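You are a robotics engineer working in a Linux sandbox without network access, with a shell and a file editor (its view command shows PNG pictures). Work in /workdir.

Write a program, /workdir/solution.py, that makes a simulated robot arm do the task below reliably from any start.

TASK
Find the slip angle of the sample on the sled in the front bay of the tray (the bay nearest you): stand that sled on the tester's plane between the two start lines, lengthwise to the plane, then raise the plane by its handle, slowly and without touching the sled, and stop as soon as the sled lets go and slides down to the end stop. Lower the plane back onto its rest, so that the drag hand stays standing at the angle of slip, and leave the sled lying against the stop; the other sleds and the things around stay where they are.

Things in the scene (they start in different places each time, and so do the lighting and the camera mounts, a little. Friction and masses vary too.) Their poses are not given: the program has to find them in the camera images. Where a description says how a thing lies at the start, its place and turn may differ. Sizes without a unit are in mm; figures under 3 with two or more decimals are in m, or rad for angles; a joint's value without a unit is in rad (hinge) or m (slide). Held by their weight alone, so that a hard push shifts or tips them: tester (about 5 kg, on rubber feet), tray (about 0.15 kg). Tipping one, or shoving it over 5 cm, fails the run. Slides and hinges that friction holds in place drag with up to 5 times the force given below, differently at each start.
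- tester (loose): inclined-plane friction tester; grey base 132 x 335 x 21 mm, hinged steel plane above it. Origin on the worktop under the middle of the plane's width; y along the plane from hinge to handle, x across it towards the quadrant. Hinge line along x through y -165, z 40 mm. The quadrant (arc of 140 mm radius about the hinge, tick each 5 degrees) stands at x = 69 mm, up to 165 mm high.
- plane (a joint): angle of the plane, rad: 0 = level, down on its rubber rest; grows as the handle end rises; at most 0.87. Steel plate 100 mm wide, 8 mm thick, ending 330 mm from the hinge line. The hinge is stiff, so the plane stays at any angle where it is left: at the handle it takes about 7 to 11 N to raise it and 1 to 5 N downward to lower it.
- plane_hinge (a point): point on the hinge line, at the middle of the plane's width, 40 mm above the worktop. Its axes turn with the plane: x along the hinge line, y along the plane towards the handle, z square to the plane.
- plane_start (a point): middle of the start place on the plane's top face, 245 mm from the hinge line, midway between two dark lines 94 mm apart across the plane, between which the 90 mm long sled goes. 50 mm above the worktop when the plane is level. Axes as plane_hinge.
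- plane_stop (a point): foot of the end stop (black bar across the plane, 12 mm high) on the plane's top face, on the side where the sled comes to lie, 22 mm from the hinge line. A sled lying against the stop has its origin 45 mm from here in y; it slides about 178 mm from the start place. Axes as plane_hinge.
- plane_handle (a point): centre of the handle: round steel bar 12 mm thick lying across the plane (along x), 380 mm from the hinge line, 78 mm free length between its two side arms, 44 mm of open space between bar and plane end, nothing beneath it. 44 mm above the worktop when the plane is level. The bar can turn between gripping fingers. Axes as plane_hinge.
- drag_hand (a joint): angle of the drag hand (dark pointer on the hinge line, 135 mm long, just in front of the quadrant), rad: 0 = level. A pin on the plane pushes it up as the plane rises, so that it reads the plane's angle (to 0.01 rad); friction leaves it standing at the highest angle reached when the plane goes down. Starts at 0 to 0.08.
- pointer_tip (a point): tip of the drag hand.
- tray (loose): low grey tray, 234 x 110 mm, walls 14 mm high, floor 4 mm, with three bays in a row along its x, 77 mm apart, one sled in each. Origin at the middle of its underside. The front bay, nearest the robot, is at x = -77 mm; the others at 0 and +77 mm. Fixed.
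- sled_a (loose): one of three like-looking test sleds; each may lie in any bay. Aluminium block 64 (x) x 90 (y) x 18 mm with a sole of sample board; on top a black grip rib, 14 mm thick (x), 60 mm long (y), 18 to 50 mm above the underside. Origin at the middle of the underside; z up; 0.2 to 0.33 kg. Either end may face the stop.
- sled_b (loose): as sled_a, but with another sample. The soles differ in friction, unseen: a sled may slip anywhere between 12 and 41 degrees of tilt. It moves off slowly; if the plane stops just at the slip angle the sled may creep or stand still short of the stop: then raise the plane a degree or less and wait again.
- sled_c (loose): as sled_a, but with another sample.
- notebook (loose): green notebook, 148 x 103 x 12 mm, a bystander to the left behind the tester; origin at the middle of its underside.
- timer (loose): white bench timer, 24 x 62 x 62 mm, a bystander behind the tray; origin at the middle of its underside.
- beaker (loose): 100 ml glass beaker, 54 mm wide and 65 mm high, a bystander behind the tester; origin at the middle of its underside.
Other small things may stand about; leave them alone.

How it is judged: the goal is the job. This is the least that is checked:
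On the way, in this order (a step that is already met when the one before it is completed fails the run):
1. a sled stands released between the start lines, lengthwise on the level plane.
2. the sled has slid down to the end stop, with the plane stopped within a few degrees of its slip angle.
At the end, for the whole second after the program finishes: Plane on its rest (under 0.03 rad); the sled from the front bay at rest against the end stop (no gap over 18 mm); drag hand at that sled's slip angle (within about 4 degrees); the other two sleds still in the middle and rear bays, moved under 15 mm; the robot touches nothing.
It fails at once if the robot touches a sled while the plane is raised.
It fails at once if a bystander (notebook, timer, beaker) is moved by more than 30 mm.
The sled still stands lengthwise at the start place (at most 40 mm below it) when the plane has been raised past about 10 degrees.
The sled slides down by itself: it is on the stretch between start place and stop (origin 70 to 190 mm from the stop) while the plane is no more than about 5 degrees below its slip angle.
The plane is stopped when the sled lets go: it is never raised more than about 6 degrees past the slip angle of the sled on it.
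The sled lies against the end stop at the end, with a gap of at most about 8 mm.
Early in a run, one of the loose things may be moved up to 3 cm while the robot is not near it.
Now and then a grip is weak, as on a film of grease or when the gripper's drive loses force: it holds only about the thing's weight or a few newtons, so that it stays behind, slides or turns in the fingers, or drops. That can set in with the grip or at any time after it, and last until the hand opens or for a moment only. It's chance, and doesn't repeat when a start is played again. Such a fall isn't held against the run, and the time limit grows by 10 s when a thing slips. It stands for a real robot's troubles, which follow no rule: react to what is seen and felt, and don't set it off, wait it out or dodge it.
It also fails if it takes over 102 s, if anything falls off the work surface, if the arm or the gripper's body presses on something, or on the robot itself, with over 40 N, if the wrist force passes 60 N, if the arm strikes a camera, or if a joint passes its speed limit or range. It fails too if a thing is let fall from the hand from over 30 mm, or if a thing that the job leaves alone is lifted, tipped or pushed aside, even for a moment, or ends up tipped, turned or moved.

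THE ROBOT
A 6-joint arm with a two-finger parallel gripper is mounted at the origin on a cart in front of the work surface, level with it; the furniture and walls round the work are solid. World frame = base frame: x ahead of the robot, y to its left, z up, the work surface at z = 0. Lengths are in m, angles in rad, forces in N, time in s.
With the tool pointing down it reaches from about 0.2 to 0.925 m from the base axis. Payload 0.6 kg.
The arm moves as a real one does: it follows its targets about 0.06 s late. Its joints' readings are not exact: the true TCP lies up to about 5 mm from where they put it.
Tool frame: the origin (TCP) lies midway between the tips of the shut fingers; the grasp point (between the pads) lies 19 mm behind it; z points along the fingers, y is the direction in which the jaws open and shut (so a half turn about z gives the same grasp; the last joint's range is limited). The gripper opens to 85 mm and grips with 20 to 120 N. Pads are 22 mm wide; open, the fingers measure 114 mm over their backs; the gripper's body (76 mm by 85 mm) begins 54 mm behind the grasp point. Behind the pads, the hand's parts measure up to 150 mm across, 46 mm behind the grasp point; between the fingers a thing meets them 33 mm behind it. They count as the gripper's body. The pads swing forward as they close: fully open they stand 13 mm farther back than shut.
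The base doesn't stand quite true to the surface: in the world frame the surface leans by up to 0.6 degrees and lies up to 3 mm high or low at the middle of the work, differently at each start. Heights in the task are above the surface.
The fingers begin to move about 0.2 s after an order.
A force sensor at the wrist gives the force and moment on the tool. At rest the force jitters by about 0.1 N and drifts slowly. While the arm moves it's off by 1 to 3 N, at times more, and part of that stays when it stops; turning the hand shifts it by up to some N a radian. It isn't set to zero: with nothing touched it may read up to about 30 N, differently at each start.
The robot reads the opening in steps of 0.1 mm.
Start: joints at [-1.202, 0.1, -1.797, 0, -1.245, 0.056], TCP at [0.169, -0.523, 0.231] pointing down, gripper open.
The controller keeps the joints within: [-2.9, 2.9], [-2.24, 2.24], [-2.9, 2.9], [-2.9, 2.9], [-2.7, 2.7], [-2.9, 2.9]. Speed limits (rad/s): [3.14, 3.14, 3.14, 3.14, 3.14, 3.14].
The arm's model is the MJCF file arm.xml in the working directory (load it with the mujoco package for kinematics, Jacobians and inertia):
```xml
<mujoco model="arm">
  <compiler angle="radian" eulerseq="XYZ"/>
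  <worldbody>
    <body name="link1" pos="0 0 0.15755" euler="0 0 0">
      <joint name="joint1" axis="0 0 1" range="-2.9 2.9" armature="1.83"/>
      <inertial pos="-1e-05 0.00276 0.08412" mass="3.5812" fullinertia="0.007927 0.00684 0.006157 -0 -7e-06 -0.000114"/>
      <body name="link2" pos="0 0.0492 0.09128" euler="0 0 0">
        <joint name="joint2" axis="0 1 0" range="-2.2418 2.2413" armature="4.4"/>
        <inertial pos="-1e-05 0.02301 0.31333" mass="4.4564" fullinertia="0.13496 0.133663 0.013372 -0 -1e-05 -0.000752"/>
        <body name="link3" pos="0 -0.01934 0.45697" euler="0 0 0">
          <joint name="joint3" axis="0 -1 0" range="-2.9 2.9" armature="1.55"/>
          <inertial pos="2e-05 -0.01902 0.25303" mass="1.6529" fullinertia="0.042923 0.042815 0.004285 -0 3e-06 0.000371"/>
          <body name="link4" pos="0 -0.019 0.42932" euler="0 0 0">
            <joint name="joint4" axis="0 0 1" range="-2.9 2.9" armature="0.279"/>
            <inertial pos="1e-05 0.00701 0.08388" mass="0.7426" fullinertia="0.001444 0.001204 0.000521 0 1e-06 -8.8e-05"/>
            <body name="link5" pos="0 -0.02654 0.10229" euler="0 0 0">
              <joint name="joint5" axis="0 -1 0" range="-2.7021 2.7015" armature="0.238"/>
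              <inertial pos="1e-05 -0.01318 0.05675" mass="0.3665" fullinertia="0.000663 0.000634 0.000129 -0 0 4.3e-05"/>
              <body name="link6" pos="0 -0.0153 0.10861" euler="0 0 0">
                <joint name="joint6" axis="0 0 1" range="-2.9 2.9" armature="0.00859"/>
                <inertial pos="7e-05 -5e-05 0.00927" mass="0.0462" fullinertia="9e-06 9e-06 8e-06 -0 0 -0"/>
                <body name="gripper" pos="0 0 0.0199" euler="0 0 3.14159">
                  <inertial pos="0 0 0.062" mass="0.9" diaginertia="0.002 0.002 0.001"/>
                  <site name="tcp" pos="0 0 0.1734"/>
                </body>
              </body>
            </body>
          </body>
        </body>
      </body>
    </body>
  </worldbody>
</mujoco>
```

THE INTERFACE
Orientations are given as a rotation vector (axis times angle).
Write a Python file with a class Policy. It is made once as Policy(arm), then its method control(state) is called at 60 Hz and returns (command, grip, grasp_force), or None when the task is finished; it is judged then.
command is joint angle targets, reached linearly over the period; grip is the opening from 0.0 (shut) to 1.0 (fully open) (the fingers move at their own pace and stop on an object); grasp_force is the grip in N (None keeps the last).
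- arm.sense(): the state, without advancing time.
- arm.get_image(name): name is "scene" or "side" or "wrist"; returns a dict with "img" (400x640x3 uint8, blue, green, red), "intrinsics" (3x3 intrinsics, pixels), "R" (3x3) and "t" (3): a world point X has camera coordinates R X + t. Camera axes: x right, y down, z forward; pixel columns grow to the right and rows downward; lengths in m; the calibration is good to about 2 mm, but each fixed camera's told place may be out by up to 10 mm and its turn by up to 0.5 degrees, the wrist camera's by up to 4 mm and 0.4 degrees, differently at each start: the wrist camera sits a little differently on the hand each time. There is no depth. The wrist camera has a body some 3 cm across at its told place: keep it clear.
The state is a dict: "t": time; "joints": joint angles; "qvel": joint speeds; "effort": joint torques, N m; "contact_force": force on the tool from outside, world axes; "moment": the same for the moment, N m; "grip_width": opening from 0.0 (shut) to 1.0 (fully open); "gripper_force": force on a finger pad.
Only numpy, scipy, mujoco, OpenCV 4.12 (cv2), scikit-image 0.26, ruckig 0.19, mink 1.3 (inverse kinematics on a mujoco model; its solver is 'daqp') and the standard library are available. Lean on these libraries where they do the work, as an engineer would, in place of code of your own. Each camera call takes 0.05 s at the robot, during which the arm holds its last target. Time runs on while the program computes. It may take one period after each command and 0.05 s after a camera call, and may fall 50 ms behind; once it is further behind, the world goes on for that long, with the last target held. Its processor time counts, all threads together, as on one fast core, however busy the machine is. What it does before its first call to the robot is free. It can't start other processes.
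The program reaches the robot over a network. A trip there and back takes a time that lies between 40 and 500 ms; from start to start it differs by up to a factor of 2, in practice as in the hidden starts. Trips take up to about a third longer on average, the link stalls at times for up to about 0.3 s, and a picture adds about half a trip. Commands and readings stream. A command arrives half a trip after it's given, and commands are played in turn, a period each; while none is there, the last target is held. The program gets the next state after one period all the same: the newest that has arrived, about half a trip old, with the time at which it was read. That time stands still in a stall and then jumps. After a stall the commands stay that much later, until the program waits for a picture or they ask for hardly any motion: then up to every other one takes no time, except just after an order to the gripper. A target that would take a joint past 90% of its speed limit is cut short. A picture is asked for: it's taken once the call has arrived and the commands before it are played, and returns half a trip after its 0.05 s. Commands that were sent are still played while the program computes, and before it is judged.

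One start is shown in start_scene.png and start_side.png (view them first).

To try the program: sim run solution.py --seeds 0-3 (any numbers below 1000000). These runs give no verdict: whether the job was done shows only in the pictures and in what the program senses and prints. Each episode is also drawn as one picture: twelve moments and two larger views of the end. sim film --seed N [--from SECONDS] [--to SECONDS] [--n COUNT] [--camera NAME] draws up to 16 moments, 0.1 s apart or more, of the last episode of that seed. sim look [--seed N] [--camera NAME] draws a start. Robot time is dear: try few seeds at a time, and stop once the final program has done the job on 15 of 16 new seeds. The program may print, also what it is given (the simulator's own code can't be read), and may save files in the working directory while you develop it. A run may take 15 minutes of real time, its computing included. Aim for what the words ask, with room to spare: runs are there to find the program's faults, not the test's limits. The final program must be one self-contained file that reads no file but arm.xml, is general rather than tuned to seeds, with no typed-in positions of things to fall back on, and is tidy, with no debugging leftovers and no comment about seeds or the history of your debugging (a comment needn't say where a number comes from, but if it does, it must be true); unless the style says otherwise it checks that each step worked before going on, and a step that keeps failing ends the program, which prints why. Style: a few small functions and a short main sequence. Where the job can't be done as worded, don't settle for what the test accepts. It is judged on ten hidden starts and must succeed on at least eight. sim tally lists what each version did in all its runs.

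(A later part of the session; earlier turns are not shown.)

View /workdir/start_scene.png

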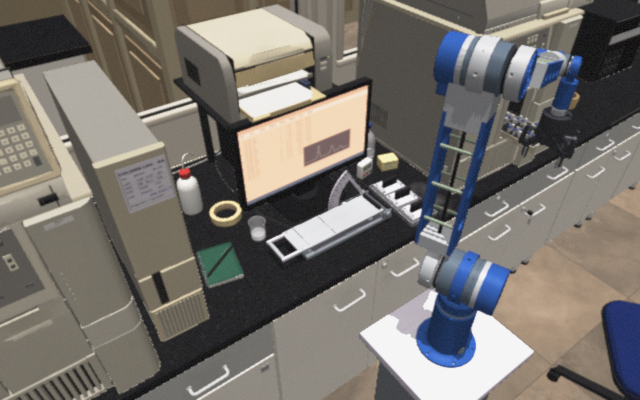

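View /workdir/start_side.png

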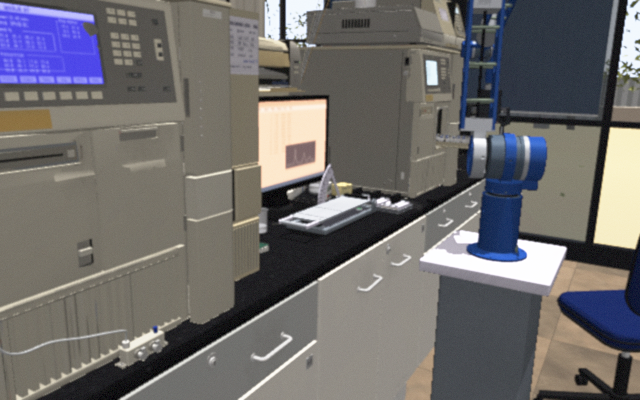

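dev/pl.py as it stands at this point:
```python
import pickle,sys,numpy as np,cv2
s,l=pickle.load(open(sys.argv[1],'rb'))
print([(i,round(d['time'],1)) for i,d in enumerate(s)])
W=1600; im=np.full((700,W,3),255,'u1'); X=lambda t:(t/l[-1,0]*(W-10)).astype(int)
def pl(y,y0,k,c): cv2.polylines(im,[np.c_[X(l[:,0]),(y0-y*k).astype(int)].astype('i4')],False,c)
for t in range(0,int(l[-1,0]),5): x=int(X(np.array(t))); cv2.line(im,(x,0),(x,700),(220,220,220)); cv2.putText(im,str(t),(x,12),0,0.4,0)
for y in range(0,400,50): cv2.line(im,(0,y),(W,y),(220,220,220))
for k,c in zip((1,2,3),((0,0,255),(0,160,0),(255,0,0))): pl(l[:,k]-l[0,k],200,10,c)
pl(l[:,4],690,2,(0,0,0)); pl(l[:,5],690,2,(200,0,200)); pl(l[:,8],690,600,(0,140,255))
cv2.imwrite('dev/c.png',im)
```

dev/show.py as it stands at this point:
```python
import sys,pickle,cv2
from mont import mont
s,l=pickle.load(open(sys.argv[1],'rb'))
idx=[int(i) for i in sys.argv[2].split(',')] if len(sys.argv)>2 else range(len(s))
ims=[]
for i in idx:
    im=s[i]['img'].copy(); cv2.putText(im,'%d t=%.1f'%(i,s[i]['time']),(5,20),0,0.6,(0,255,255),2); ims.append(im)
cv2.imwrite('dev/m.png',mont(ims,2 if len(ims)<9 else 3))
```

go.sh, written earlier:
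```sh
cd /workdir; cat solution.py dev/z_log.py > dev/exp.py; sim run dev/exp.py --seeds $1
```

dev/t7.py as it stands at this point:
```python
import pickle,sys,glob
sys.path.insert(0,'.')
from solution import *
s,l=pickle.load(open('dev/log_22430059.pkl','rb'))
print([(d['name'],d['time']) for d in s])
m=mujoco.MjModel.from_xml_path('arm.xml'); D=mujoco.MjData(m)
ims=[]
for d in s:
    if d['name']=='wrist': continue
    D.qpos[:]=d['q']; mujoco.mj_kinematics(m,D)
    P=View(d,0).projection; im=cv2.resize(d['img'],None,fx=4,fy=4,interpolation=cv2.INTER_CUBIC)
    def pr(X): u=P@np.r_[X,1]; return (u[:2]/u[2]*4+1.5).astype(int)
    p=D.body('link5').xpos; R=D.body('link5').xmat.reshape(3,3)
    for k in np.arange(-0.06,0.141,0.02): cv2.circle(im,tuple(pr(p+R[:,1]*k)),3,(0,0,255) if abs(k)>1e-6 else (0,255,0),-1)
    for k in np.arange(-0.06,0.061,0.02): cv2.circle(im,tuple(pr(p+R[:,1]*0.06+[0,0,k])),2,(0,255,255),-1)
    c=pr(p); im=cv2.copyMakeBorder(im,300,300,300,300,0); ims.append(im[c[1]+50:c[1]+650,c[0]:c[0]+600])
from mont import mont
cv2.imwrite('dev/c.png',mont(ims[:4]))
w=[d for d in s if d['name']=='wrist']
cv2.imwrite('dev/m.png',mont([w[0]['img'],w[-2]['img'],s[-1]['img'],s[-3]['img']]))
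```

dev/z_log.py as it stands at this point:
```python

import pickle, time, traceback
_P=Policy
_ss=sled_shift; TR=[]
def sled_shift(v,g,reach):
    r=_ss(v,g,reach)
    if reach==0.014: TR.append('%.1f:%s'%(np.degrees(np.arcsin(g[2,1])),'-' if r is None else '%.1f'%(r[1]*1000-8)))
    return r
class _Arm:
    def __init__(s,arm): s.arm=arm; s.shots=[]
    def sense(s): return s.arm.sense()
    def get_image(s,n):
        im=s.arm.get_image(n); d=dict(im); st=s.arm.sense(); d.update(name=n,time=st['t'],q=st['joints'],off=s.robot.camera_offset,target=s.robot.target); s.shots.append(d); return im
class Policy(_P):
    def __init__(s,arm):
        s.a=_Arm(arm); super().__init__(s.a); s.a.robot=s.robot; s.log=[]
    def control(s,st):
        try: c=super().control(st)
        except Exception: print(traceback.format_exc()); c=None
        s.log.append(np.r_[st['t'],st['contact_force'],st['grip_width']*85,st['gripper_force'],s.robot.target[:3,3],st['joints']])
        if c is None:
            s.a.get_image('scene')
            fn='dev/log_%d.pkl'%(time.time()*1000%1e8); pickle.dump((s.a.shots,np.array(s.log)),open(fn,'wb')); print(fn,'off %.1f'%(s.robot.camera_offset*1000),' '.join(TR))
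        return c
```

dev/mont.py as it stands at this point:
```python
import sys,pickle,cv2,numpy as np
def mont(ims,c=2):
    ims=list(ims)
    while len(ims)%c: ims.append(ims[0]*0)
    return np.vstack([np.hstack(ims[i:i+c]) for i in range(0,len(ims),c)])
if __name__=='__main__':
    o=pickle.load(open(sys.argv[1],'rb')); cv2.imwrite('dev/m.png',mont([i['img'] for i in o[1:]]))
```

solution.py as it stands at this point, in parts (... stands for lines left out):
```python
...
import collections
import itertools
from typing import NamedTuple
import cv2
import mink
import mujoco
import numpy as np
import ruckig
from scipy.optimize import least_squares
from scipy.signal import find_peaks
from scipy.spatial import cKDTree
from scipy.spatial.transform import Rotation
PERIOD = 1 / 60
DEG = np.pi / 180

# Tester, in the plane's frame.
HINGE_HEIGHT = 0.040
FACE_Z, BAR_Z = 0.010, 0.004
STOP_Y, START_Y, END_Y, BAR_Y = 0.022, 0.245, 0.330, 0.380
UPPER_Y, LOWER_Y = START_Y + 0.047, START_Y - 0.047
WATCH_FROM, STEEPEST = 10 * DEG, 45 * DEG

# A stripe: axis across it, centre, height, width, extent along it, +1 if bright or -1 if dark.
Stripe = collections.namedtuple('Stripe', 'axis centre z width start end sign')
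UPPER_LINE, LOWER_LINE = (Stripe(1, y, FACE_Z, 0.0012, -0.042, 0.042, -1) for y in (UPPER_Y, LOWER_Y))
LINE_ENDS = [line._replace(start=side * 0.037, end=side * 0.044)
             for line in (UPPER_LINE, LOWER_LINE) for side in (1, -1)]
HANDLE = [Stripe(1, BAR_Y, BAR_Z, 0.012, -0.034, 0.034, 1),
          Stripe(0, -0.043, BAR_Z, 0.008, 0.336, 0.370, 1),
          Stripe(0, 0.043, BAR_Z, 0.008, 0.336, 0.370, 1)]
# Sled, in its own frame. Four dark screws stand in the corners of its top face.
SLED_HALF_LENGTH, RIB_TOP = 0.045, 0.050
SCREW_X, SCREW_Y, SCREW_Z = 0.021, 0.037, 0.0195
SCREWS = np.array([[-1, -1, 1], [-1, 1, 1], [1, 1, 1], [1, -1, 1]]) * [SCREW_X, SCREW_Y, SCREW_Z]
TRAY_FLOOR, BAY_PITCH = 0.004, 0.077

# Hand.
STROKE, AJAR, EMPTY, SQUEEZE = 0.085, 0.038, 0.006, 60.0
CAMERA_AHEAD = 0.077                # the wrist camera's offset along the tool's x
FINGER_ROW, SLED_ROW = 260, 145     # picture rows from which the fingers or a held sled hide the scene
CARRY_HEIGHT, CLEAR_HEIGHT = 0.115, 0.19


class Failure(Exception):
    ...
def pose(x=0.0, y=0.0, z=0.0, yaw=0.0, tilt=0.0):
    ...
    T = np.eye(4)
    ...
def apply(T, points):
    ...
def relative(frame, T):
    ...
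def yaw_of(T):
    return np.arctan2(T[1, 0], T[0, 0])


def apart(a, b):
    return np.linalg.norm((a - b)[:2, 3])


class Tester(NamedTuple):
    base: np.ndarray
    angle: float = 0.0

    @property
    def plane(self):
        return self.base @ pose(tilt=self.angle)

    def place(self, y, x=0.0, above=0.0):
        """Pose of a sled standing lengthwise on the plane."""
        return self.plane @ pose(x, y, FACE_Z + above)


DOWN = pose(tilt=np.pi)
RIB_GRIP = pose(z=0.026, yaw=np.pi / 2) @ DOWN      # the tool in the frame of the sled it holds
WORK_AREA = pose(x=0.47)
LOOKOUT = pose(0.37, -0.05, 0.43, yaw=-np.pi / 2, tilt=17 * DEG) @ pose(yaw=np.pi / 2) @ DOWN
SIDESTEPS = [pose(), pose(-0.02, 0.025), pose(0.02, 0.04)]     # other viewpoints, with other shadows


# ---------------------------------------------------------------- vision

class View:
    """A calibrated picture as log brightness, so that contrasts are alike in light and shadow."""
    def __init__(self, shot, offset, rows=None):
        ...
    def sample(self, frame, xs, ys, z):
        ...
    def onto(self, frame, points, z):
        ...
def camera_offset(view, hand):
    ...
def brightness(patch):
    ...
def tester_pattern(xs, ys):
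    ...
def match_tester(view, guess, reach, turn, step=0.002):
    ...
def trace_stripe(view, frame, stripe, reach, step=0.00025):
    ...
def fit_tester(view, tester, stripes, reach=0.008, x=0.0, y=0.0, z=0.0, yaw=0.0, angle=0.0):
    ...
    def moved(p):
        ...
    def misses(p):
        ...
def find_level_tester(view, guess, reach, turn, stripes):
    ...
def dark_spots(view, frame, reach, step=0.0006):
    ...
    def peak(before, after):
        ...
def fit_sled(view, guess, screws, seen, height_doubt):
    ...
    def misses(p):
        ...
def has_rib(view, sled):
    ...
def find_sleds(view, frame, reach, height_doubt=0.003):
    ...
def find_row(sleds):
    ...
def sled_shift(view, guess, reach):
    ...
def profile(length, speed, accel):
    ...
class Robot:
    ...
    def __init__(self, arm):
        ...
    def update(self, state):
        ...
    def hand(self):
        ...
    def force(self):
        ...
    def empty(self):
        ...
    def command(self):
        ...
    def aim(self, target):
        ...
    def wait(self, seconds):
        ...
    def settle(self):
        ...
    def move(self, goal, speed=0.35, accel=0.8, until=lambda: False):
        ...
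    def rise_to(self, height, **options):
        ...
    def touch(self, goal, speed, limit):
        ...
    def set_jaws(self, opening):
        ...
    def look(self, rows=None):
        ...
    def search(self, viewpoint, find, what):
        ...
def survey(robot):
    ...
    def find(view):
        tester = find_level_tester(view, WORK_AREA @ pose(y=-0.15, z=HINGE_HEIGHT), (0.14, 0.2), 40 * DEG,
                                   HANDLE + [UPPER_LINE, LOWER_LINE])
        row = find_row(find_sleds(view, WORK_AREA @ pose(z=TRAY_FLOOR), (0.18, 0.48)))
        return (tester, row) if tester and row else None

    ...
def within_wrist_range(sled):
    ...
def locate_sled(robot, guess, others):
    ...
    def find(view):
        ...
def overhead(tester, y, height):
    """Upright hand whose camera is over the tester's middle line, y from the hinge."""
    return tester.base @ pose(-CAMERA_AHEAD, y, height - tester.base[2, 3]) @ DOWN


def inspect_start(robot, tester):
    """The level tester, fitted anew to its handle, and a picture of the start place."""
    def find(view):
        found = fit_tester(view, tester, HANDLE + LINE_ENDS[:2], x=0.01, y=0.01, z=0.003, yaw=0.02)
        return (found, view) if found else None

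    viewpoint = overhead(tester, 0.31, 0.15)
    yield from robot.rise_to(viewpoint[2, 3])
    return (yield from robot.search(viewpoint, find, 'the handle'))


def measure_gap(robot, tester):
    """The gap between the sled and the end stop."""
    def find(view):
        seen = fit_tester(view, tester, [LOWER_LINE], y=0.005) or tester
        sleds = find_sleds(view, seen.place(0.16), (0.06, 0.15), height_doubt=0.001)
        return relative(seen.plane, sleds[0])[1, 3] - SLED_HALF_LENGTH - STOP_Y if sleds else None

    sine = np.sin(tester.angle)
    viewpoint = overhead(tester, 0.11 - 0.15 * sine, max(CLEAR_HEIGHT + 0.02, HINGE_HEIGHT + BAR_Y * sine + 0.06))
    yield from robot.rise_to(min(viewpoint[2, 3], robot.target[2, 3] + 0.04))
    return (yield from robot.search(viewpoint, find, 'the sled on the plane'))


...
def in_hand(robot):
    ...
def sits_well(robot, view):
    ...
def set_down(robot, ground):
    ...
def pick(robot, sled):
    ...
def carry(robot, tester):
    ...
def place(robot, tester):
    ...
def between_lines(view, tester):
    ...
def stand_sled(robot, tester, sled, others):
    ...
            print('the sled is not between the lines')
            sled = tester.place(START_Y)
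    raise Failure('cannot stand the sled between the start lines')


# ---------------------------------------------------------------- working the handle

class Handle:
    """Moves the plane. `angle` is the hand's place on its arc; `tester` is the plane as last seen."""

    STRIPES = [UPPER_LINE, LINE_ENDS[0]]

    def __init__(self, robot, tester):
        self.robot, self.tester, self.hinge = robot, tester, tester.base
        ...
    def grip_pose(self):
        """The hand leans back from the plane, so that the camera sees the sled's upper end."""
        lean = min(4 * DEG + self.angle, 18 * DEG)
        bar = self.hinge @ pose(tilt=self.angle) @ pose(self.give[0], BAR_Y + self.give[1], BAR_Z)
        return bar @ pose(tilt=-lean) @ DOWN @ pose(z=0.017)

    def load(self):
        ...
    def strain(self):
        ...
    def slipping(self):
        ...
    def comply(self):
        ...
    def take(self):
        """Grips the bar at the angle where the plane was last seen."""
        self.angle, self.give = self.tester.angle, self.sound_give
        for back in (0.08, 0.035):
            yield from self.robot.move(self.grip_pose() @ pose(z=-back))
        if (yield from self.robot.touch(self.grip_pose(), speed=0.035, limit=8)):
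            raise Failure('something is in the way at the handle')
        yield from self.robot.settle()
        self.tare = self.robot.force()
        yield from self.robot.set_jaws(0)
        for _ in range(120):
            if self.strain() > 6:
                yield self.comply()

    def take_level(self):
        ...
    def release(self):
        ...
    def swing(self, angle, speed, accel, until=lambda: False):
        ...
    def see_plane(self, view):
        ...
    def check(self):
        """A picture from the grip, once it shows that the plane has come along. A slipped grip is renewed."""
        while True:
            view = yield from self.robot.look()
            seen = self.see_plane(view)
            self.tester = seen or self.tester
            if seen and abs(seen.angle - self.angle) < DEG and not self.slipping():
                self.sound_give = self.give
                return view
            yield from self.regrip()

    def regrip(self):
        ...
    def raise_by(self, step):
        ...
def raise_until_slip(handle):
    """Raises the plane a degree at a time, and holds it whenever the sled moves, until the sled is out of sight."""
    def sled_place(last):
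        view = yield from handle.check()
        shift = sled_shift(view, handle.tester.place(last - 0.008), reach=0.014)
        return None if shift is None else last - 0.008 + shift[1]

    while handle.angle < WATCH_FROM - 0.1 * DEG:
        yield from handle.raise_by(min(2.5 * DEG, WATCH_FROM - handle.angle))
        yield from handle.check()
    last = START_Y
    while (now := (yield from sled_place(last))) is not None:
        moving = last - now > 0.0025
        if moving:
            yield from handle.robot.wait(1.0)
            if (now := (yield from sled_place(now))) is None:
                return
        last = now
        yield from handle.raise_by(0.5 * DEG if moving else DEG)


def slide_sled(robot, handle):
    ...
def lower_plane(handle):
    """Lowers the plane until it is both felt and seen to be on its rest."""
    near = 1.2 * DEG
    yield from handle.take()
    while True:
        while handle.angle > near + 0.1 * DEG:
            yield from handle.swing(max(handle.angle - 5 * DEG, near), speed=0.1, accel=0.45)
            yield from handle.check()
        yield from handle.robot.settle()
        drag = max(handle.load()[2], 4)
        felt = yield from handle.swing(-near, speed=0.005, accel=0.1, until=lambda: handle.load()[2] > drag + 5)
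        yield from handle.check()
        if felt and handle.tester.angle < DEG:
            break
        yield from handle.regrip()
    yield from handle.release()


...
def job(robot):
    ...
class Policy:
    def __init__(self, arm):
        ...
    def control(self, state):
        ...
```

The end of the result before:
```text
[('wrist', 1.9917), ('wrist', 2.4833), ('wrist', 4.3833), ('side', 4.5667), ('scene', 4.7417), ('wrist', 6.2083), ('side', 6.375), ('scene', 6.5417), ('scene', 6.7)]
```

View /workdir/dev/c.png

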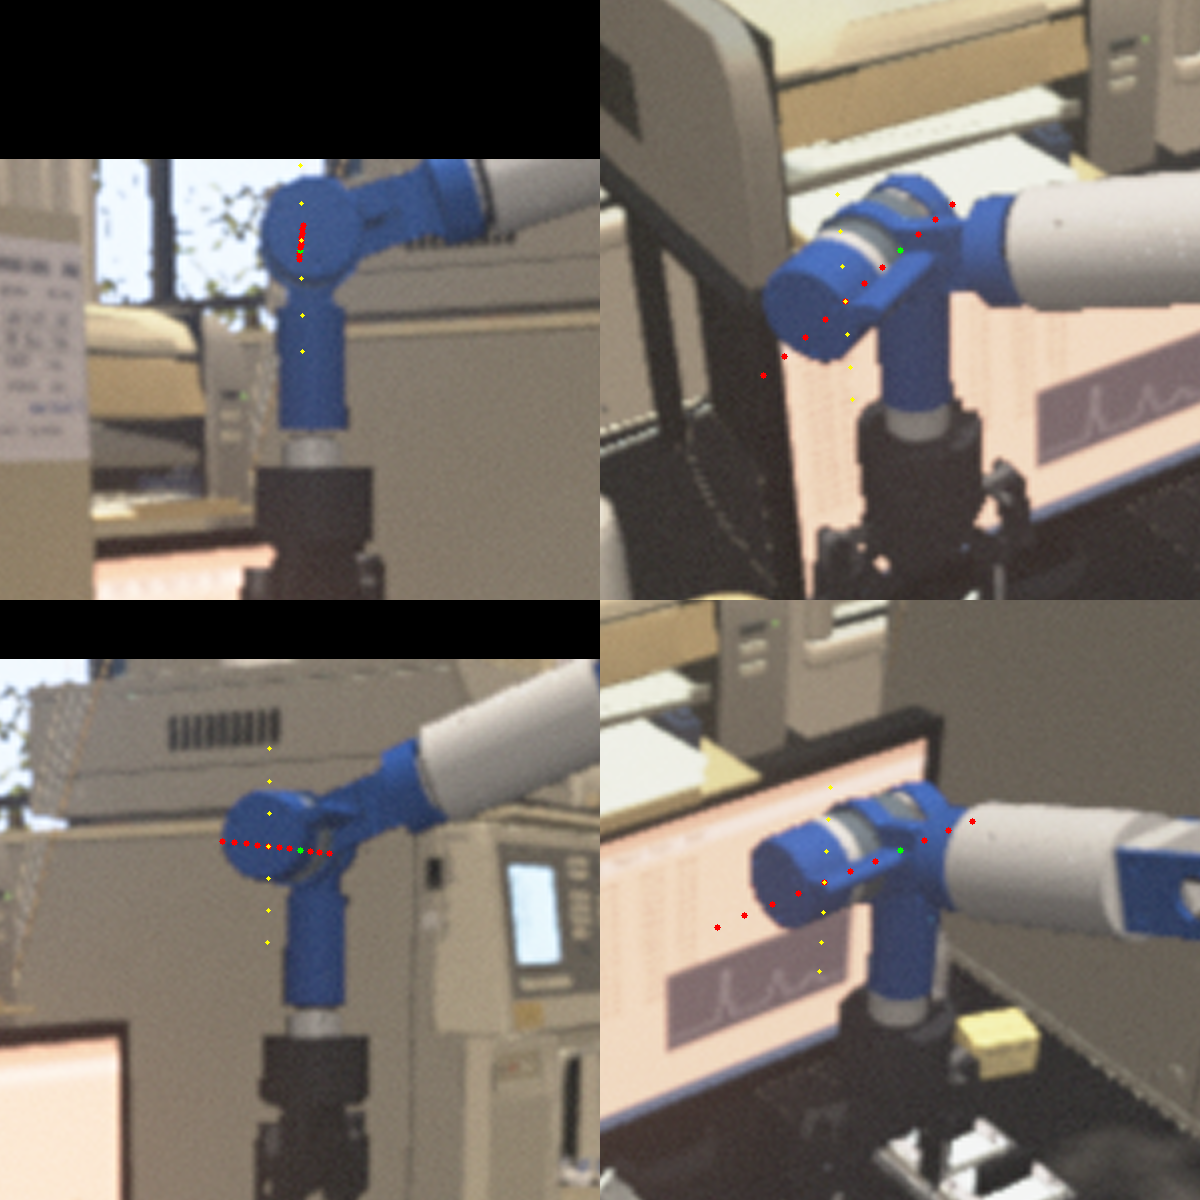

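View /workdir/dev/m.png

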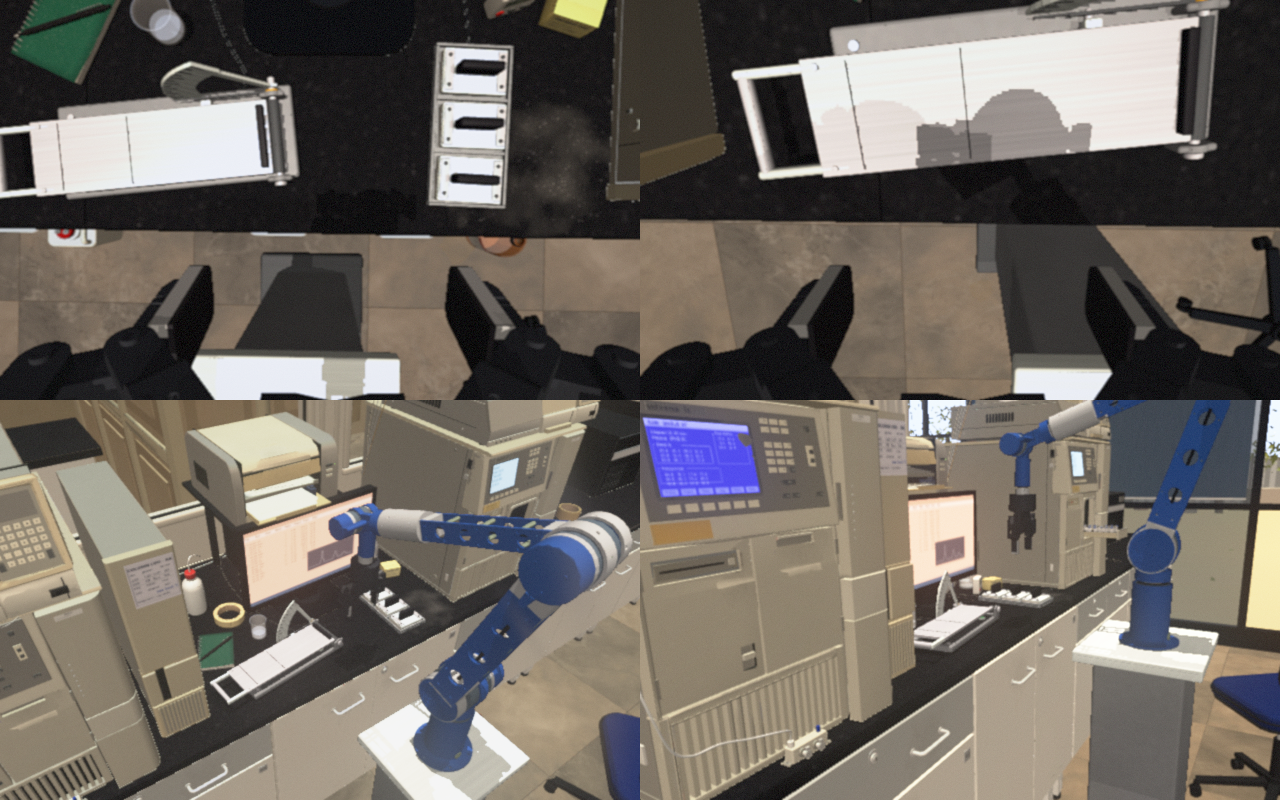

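```bash
cd /workdir; python - <<'E'
s=open('solution.py').read()
def rep(a,b):
    global s
    assert a in s,a
    s=s.replace(a,b)
rep("WATCH_FROM, STEEPEST = 10 * DEG, 45 * DEG","WATCH_FROM, STEEPEST = 13 * DEG, 45 * DEG      # no sled slips more than a degree below the first")
rep("STROKE, AJAR, EMPTY, SQUEEZE = 0.085, 0.038, 0.006, 60.0","STROKE, RIB_OPENING, BAR_OPENING, EMPTY, SQUEEZE = 0.085, 0.038, 0.028, 0.006, 60.0")
rep("pose(0.37, -0.05, 0.43,","pose(0.37, 0.0, 0.45,")
rep("[pose(), pose(-0.02, 0.025), pose(0.02, 0.04)]","[pose(), pose(x=-0.02, z=0.03), pose(x=0.025, z=0.015)]")
rep("pose(y=-0.15, z=HINGE_HEIGHT)","pose(y=-0.1, z=HINGE_HEIGHT)")
rep('''    """Upright hand whose camera is over the tester's middle line, y from the hinge."""
    return tester.base @ pose(-CAMERA_AHEAD, y,''','''    """Upright hand whose camera has the plane's whole width in view, y from the hinge."""
    return tester.base @ pose(0.025 - CAMERA_AHEAD, y,''')
rep("overhead(tester, 0.31, 0.15)","overhead(tester, 0.28, 0.15)")
rep("overhead(tester, 0.11 - 0.15 * sine, max(CLEAR_HEIGHT + 0.02,","overhead(tester, 0.14 - 0.2 * sine, max(CLEAR_HEIGHT + 0.04,")
rep('''        """The hand leans back from the plane, so that the camera sees the sled's upper end."""
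        lean = min(4 * DEG + self.angle, 18 * DEG)
''','''        """The tool's pose on the bar.

        The hand is tipped towards the robot and at first towards the hinge, which keeps wrist and knuckles
        off the furniture beyond the handle. As the plane rises it leans back, so that the camera sees the sled.
        """
        lean = min(1.8 * self.angle - 10 * DEG, 20 * DEG)
''')
rep("return bar @ pose(tilt=-lean) @ DOWN @ pose(z=0.017)","return bar @ pose(tilt=-lean) @ tipped(25 * DEG) @ pose(z=0.017)")
rep("""class Tester(""",'''def tipped(angle):
    """The tool pointing down, camera towards +x, with the wrist tipped towards -x by `angle`."""
    return pose(yaw=-np.pi / 2, tilt=angle) @ pose(yaw=np.pi / 2, tilt=np.pi)


class Tester(''')
rep("DOWN = pose(tilt=np.pi)\n","DOWN = tipped(0)\n")
rep("pose(0.37, 0.0, 0.45, yaw=-np.pi / 2, tilt=17 * DEG) @ pose(yaw=np.pi / 2) @ DOWN","pose(0.37, 0.0, 0.45) @ tipped(17 * DEG)")
a=s.index('class Handle')
s=s[:a].replace('AJAR','RIB_OPENING')+s[a:].replace('AJAR','BAR_OPENING')
rep("""        self.angle, self.give = self.tester.angle, self.sound_give
""","""        self.angle, self.give = self.tester.angle, self.sound_give
        self.robot.opening = BAR_OPENING
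""")
rep("abs(seen.angle - self.angle) < DEG and","abs(seen.angle - self.angle) < 1.4 * DEG and")
rep("""    while handle.angle < WATCH_FROM - 0.1 * DEG:
        yield from handle.raise_by(min(2.5 * DEG, WATCH_FROM - handle.angle))
        yield from handle.check()
    last = START_Y
    while (now := (yield from sled_place(last))) is not None:
""","""    while handle.angle < WATCH_FROM - 2.7 * DEG:
        yield from handle.raise_by(2.6 * DEG)
        yield from handle.check()
    if handle.angle < WATCH_FROM:
        yield from handle.raise_by(WATCH_FROM - handle.angle)
    last = START_Y
    while (now := (yield from sled_place(last))) is not None:
""")
rep("""        while handle.angle > near + 0.1 * DEG:
            yield from handle.swing(max(handle.angle - 5 * DEG, near), speed=0.1, accel=0.45)
""","""        while handle.tester.angle > near + 0.5 * DEG:
            yield from handle.swing(handle.angle - min(5 * DEG, handle.tester.angle - near), speed=0.1, accel=0.45)
""")
rep("felt = yield from handle.swing(-near, speed=0.005, accel=0.1, until=lambda: handle.load()[2] > drag + 5)",
"felt = yield from handle.swing(handle.angle - 3 * DEG, speed=0.005, accel=0.1,\n                                       until=lambda: handle.load()[2] > drag + 5)")
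open('solution.py','w').write(s)
E
cat > dev/t8.py <<'E'
import pickle,sys,glob
sys.path.insert(0,'.')
from solution import *
def bp(im,u,v,z):
    K,R,t=im['intrinsics'],im['R'],im['t']; c=-R.T@t; d=R.T@np.linalg.solve(K,[u,v,1]); return (c+d*(z-c[2])/d[2]).round(3)
s,l=pickle.load(open('dev/log_22430059.pkl','rb')); print('tower',bp(s[2],85,152,0),bp(s[2],82,135,0),bp(s[2],66,0,0))
r=Robot(None); r.update(dict(joints=np.array([0.5,0,-2.0,0,-1.1,0.5]),contact_force=np.zeros(3)))
ph=np.linspace(0,2*np.pi,16)
cyl=np.array([[0.032*np.cos(a),y,0.032*np.sin(a)] for a in ph for y in np.linspace(-0.045,0.088,8)])
grip=np.array([[x,y,z] for x in(-.019,.019) for y in (-.067,.067) for z in(-.08,-.1)]+[[x,y,z] for x in(-.038,.038) for y in (-.043,.043) for z in(-.073,-.17)]+[[.092,y,-.142] for y in(-.015,.015)])
def dist(P): return np.hypot(np.maximum(0.405-P[:,0],0),np.maximum(0.46-P[:,1],0)).min()*1000
def ev(T):
    for _ in range(30): r.aim(T)
    b=r.config.data.body('link5'); return round(dist(cyl@b.xmat.reshape(3,3).T+b.xpos)),round(dist(apply(T,grip)))
for bx,by,yaw in [(0.434,0.397,5.8),(0.5,0.397,-5),(0.53,0.38,-11),(0.40,0.39,11),(0.516,0.32,-9.4),(0.42,0.18,10)]:
    t=Tester(pose(bx,by,0.04,yaw*DEG)@pose(y=-BAR_Y)); h=Handle(r,t); out=[]
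    for a in (0,5,10,13,17,25,42):
        h.angle=a*DEG; out.append(ev(h.grip_pose()))
    print(bx,by,out,'q',r.joints.round(2)); h.angle=0
    print('    back',ev(h.grip_pose()@pose(z=-0.08)),'inspect',ev(overhead(t,0.28,0.15)),ev(SIDESTEPS[2]@overhead(t,0.28,0.15)),'carry',ev(t.place(0.28,above=0.04)@RIB_GRIP),
      'old',ev(t.base@pose(0,BAR_Y,0,tilt=-4*DEG)@DOWN))
E
python dev/t8.py
```

```text
tower [0.414 0.46  0.   ] [0.431 0.46  0.   ] [0.552 0.453 0.   ]
0.434 0.397 [(108, 10), (96, 6), (86, 6), (82, 7), (79, 12), (127, 40), (194, 124)] q [ 0.59 -0.28 -2.13  0.15 -0.73  0.5 ]
    back (142, 31) inspect (88, 99) (73, 99) carry (61, 69) old (0, 0)
0.5 0.397 [(69, 2), (54, 0), (42, 1), (36, 2), (31, 6), (79, 34), (164, 116)] q [ 0.6  -0.19 -2.07 -0.01 -0.69  0.78]
    back (90, 12) inspect (57, 90) (56, 90) carry (60, 70) old (0, 0)
0.53 0.38 [(66, 15), (48, 13), (34, 13), (27, 14), (22, 18), (67, 47), (161, 127)] q [ 0.58 -0.17 -2.06 -0.08 -0.68  0.91]
    back (81, 21) inspect (66, 99) (65, 99) carry (74, 85) old (0, 4)
0.4 0.39 [(138, 31), (128, 29), (120, 29), (116, 30), (114, 32), (156, 52), (212, 133)] q [ 0.58 -0.33 -2.16  0.22 -0.77  0.36]
    back (174, 65) inspect (114, 113) (95, 109) carry (72, 75) old (13, 0)
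0.516 0.32 [(129, 76), (110, 74), (95, 74), (88, 75), (82, 80), (118, 108), (215, 189)] q [ 0.46 -0.26 -2.12  0.05 -0.71  0.68]
    back (144, 83) inspect (125, 161) (125, 161) carry (132, 145) old (18, 64)
0.42 0.18 [(257, 228), (260, 225), (260, 224), (259, 226), (257, 230), (274, 258), (394, 343)] q [-0.03 -0.4  -2.19  0.51 -1.03 -0.31]
    back (290, 249) inspect (280, 318) (280, 318) carry (271, 285) old (156, 204)
```

```bash
cd /workdir; python - <<'E'
s=open('dev/z_log.py').read()
s=s.replace("s.shots.append(d); return im","s.shots.append(d); pickle.dump((d,s.pol.log[s.n:]),s.f); s.f.flush(); s.n=len(s.pol.log); return im")
s=s.replace("s.arm=arm; s.shots=[]","s.arm=arm; s.shots=[]; s.n=0; s.fn='dev/log_%d.pkl'%(time.time()*1000%1e8); s.f=open(s.fn,'wb'); print(s.fn)")
s=s.replace("s.a.robot=s.robot;","s.a.robot=s.robot; s.a.pol=s;")
s=s.replace("fn='dev/log_%d.pkl'%(time.time()*1000%1e8); pickle.dump((s.a.shots,np.array(s.log)),open(fn,'wb')); print(fn,","print(")
s=s.replace("class _Arm:","""_sp=Handle.see_plane; LAG=[]
def _sp2(s,v):
    r=_sp(s,v); LAG.append((np.degrees(r.angle-s.angle) if r else np.nan, s.strain(), s.load()[2])); return r
Handle.see_plane=_sp2
class _Arm:""").replace("' '.join(TR))","' '.join(TR[:2]+['..']+TR[-4:]), 'lag/strain/load', np.min(LAG or [0],0).round(1), np.max(LAG or [0],0).round(1))")
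open('dev/z_log.py','w').write(s)
open('dev/ld.py','w').write('''import pickle,numpy as np
def load(fn):
    f=open(fn,'rb'); s=[]; l=[]
    while True:
        try: d,x=pickle.load(f)
        except EOFError: return s,np.array(l)
        s.append(d); l+=x
''')
for n in('show','pl'):
    t=open(f'dev/{n}.py').read().replace("pickle.load(open(sys.argv[1],'rb'))","__import__('ld').load(sys.argv[1])"); open(f'dev/{n}.py','w').write(t)
E
rm dev/log_22*; sh dev/go.sh 8-9;
```

```text
seed 8: ran (55.19 s, 0.19 s of it while the program computed)
  peaks (forces smoothed over 0.04 s; joint_speed as a share of its limit): {'wrist_N': 21.87, 'joint_speed': 0.65}
  printed:
    dev/log_22657199.pkl
    sled +0.2 mm along, +1.1 mm across, +0.0 deg from the start place
    sled -1.0 mm from the stop at 20.1 deg
    done: slip angle 20.1 deg, plane on its rest, gap at the stop 0.8 mm
    off -0.7 13.2:-0.1 14.1:0.0 .. 18.1:0.1 19.1:0.0 20.1:-4.3 20.1:- lag/strain/load [ -0.2   2.2 -13.9] [ 0.7 13.4 13.8]
seed 9: ran (74.64 s, 0.2 s of it while the program computed)
  peaks (forces smoothed over 0.04 s; joint_speed as a share of its limit): {'wrist_N': 15.73, 'joint_speed': 0.65}
  printed:
    dev/log_22657197.pkl
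    sled +0.2 mm along, +1.4 mm across, +0.2 deg from the start place
    sled -1.3 mm from the stop at 38.3 deg
    done: slip angle 38.3 deg, plane on its rest, gap at the stop 0.3 mm
    off 1.8 12.6:0.2 13.6:0.0 .. 36.3:-0.1 37.3:0.1 38.3:-6.3 38.3:- lag/strain/load [ -0.7   3.1 -11.9] [0.6 7.9 5.6]
seed 8 drawn, picture: /workdir/pics/film_29_8.png
seed 9 drawn, picture: /workdir/pics/film_29_9.png
2 run
```

```bash
cd /workdir; python dev/pl.py dev/log_22657199.pkl; python dev/show.py dev/log_22657199.pkl 0,5,7,8,9,14,20,23,24,27,28,29
```

View /workdir/dev/c.png

View /workdir/dev/m.png

```text
[(0, 2.1), (1, 2.6), (2, 4.7), (3, 8.2), (4, 9.3), (5, 12.9), (6, 13.9), (7, 16.8), (8, 20.8), (9, 24.7), (10, 25.7), (11, 26.8), (12, 27.8), (13, 28.8), (14, 29.8), (15, 30.4), (16, 31.1), (17, 31.8), (18, 32.5), (19, 33.2), (20, 33.9), (21, 34.6), (22, 35.8), (23, 40.1), (24, 45.1), (25, 46.0), (26, 46.9), (27, 47.9), (28, 50.3), (29, 53.7), (30, 53.9)]
```

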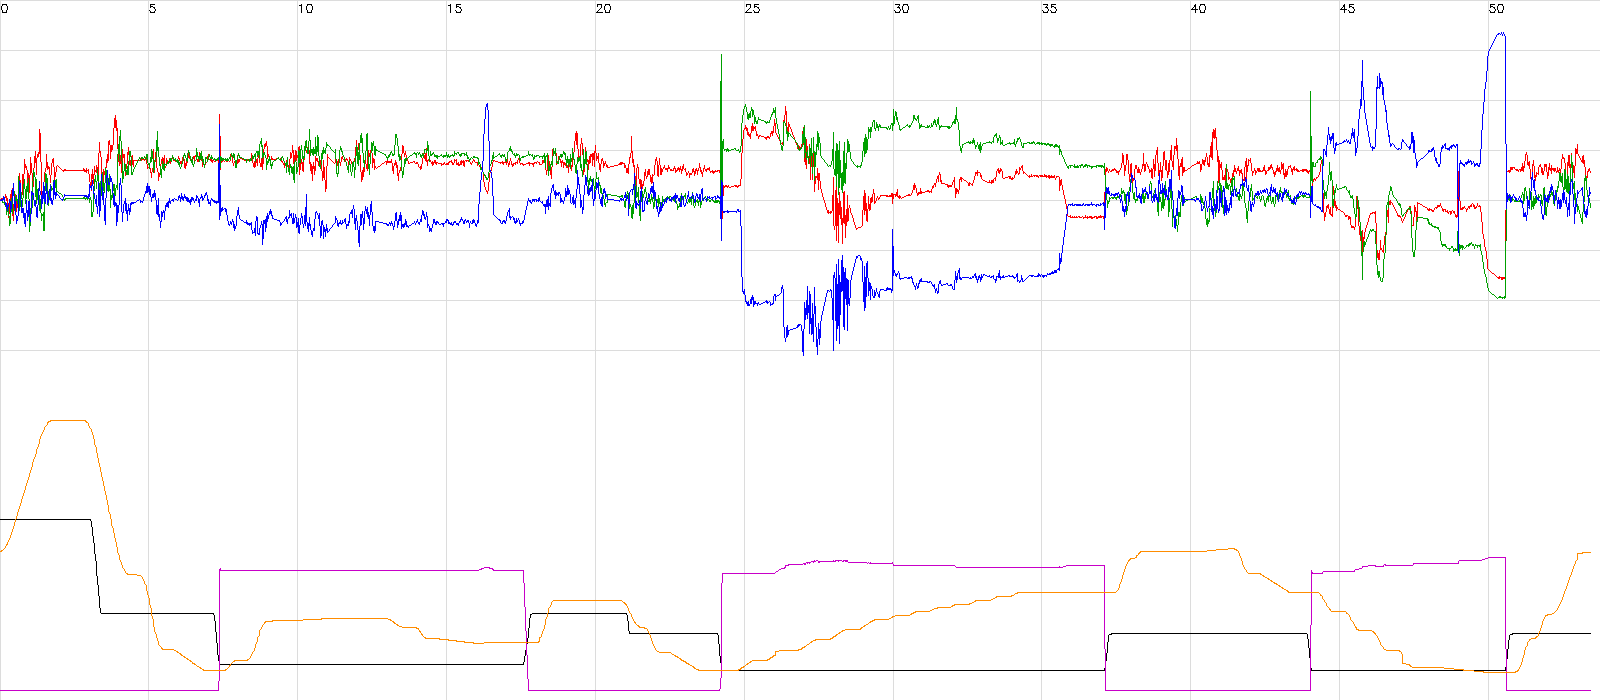

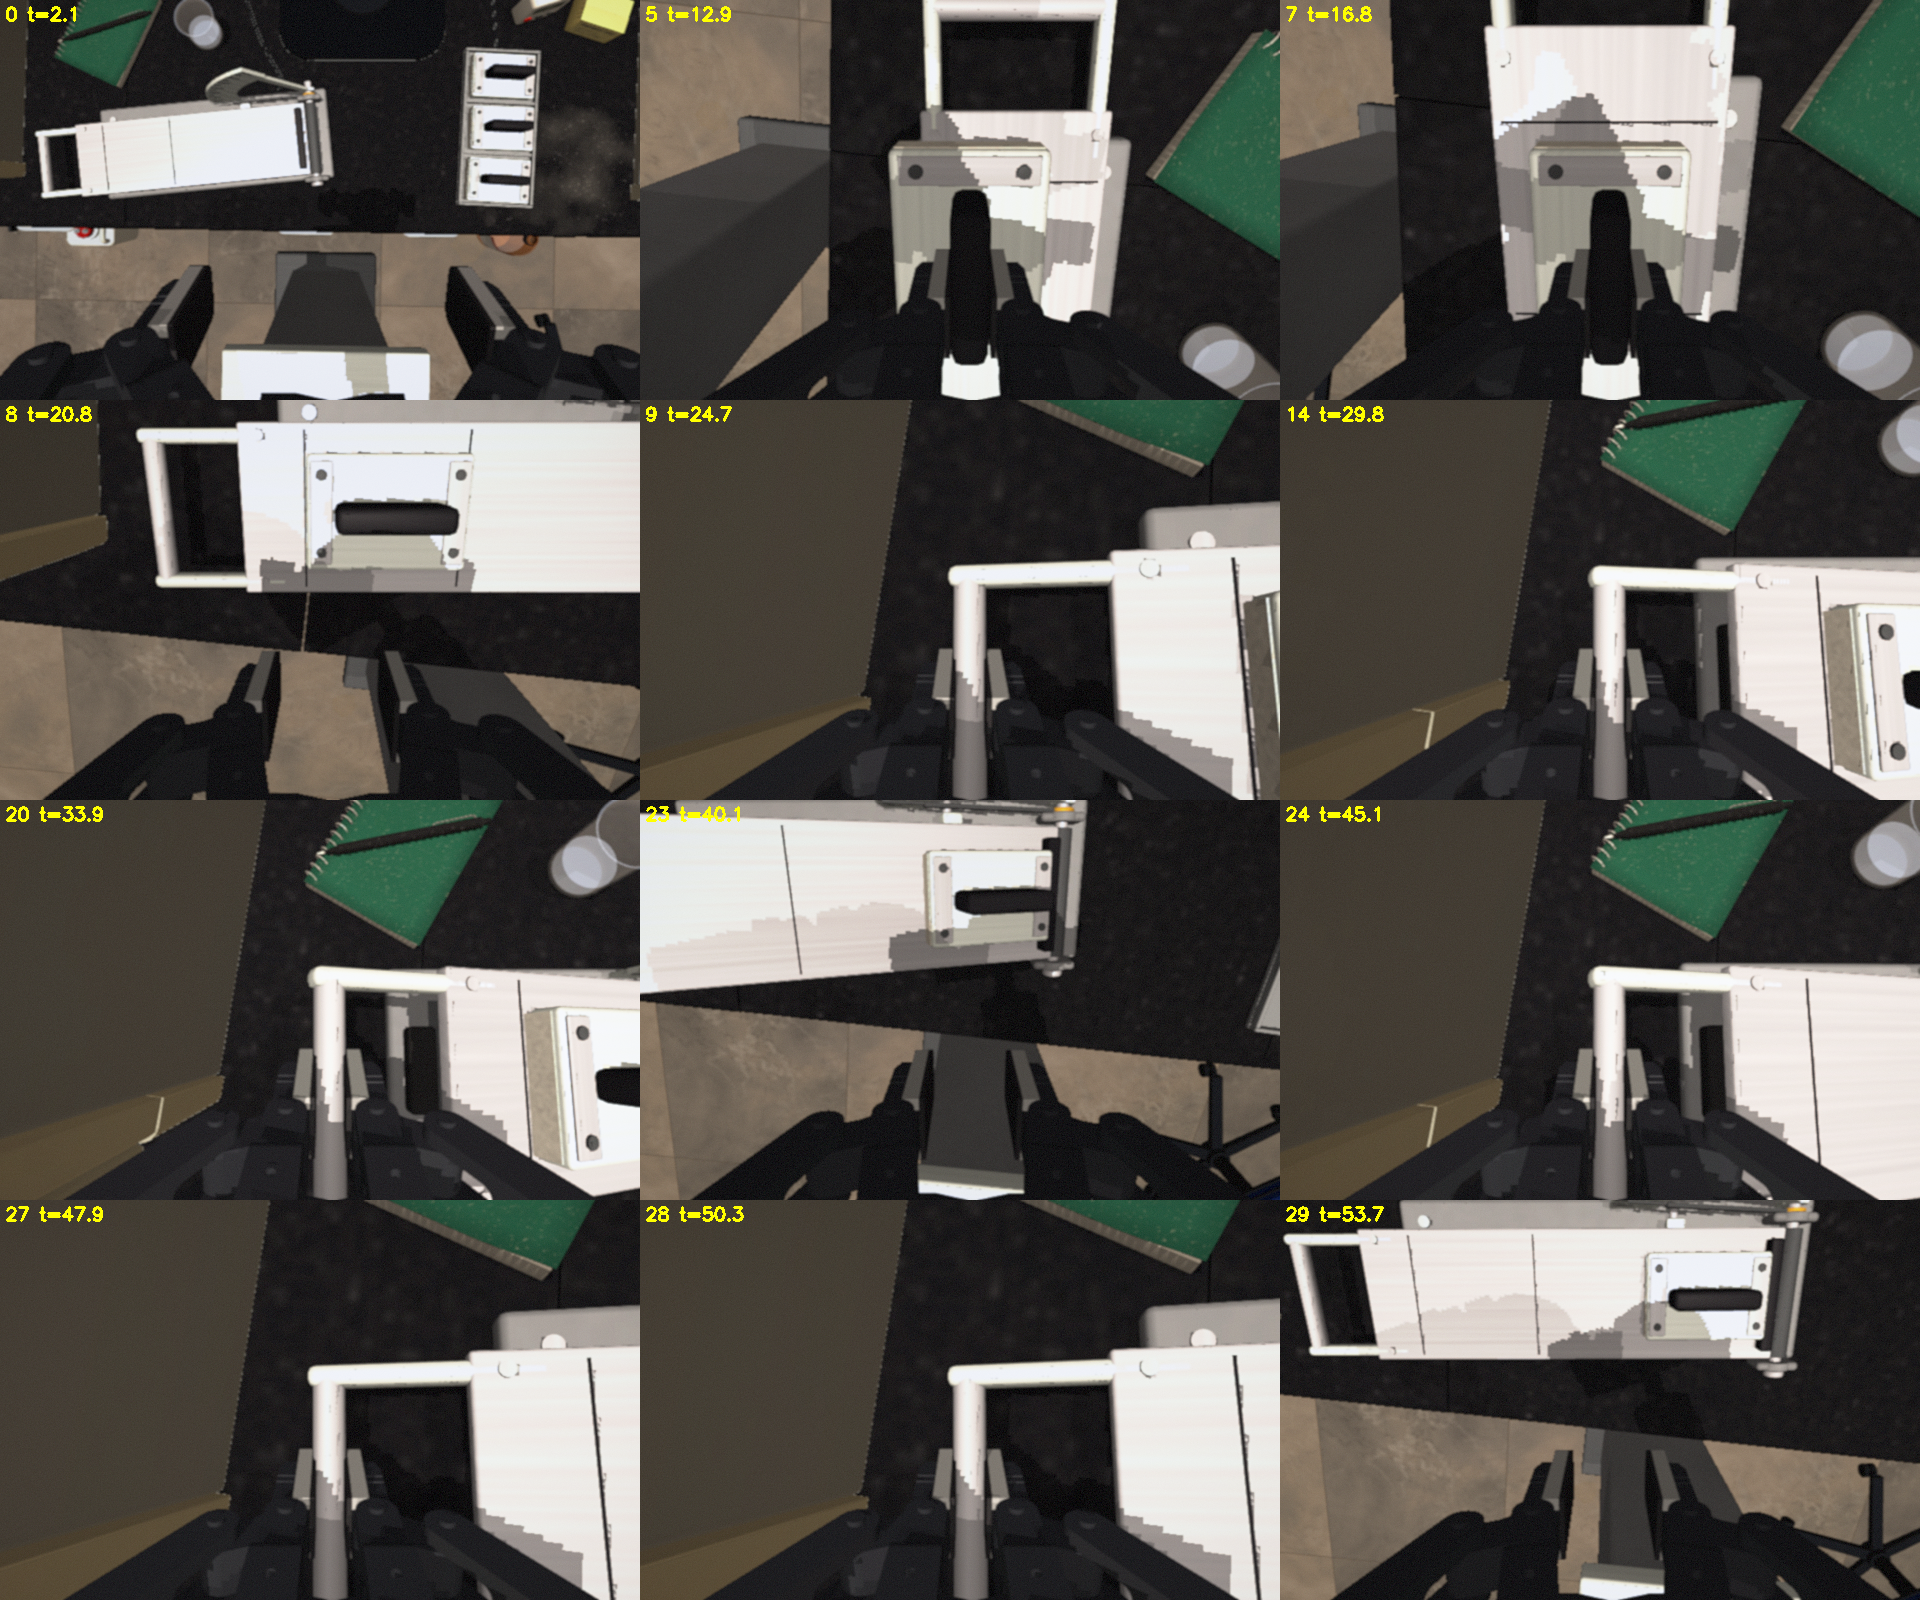

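```bash
cd /workdir; python dev/pl.py dev/log_22657197.pkl >/dev/null
```

View /workdir/dev/c.png

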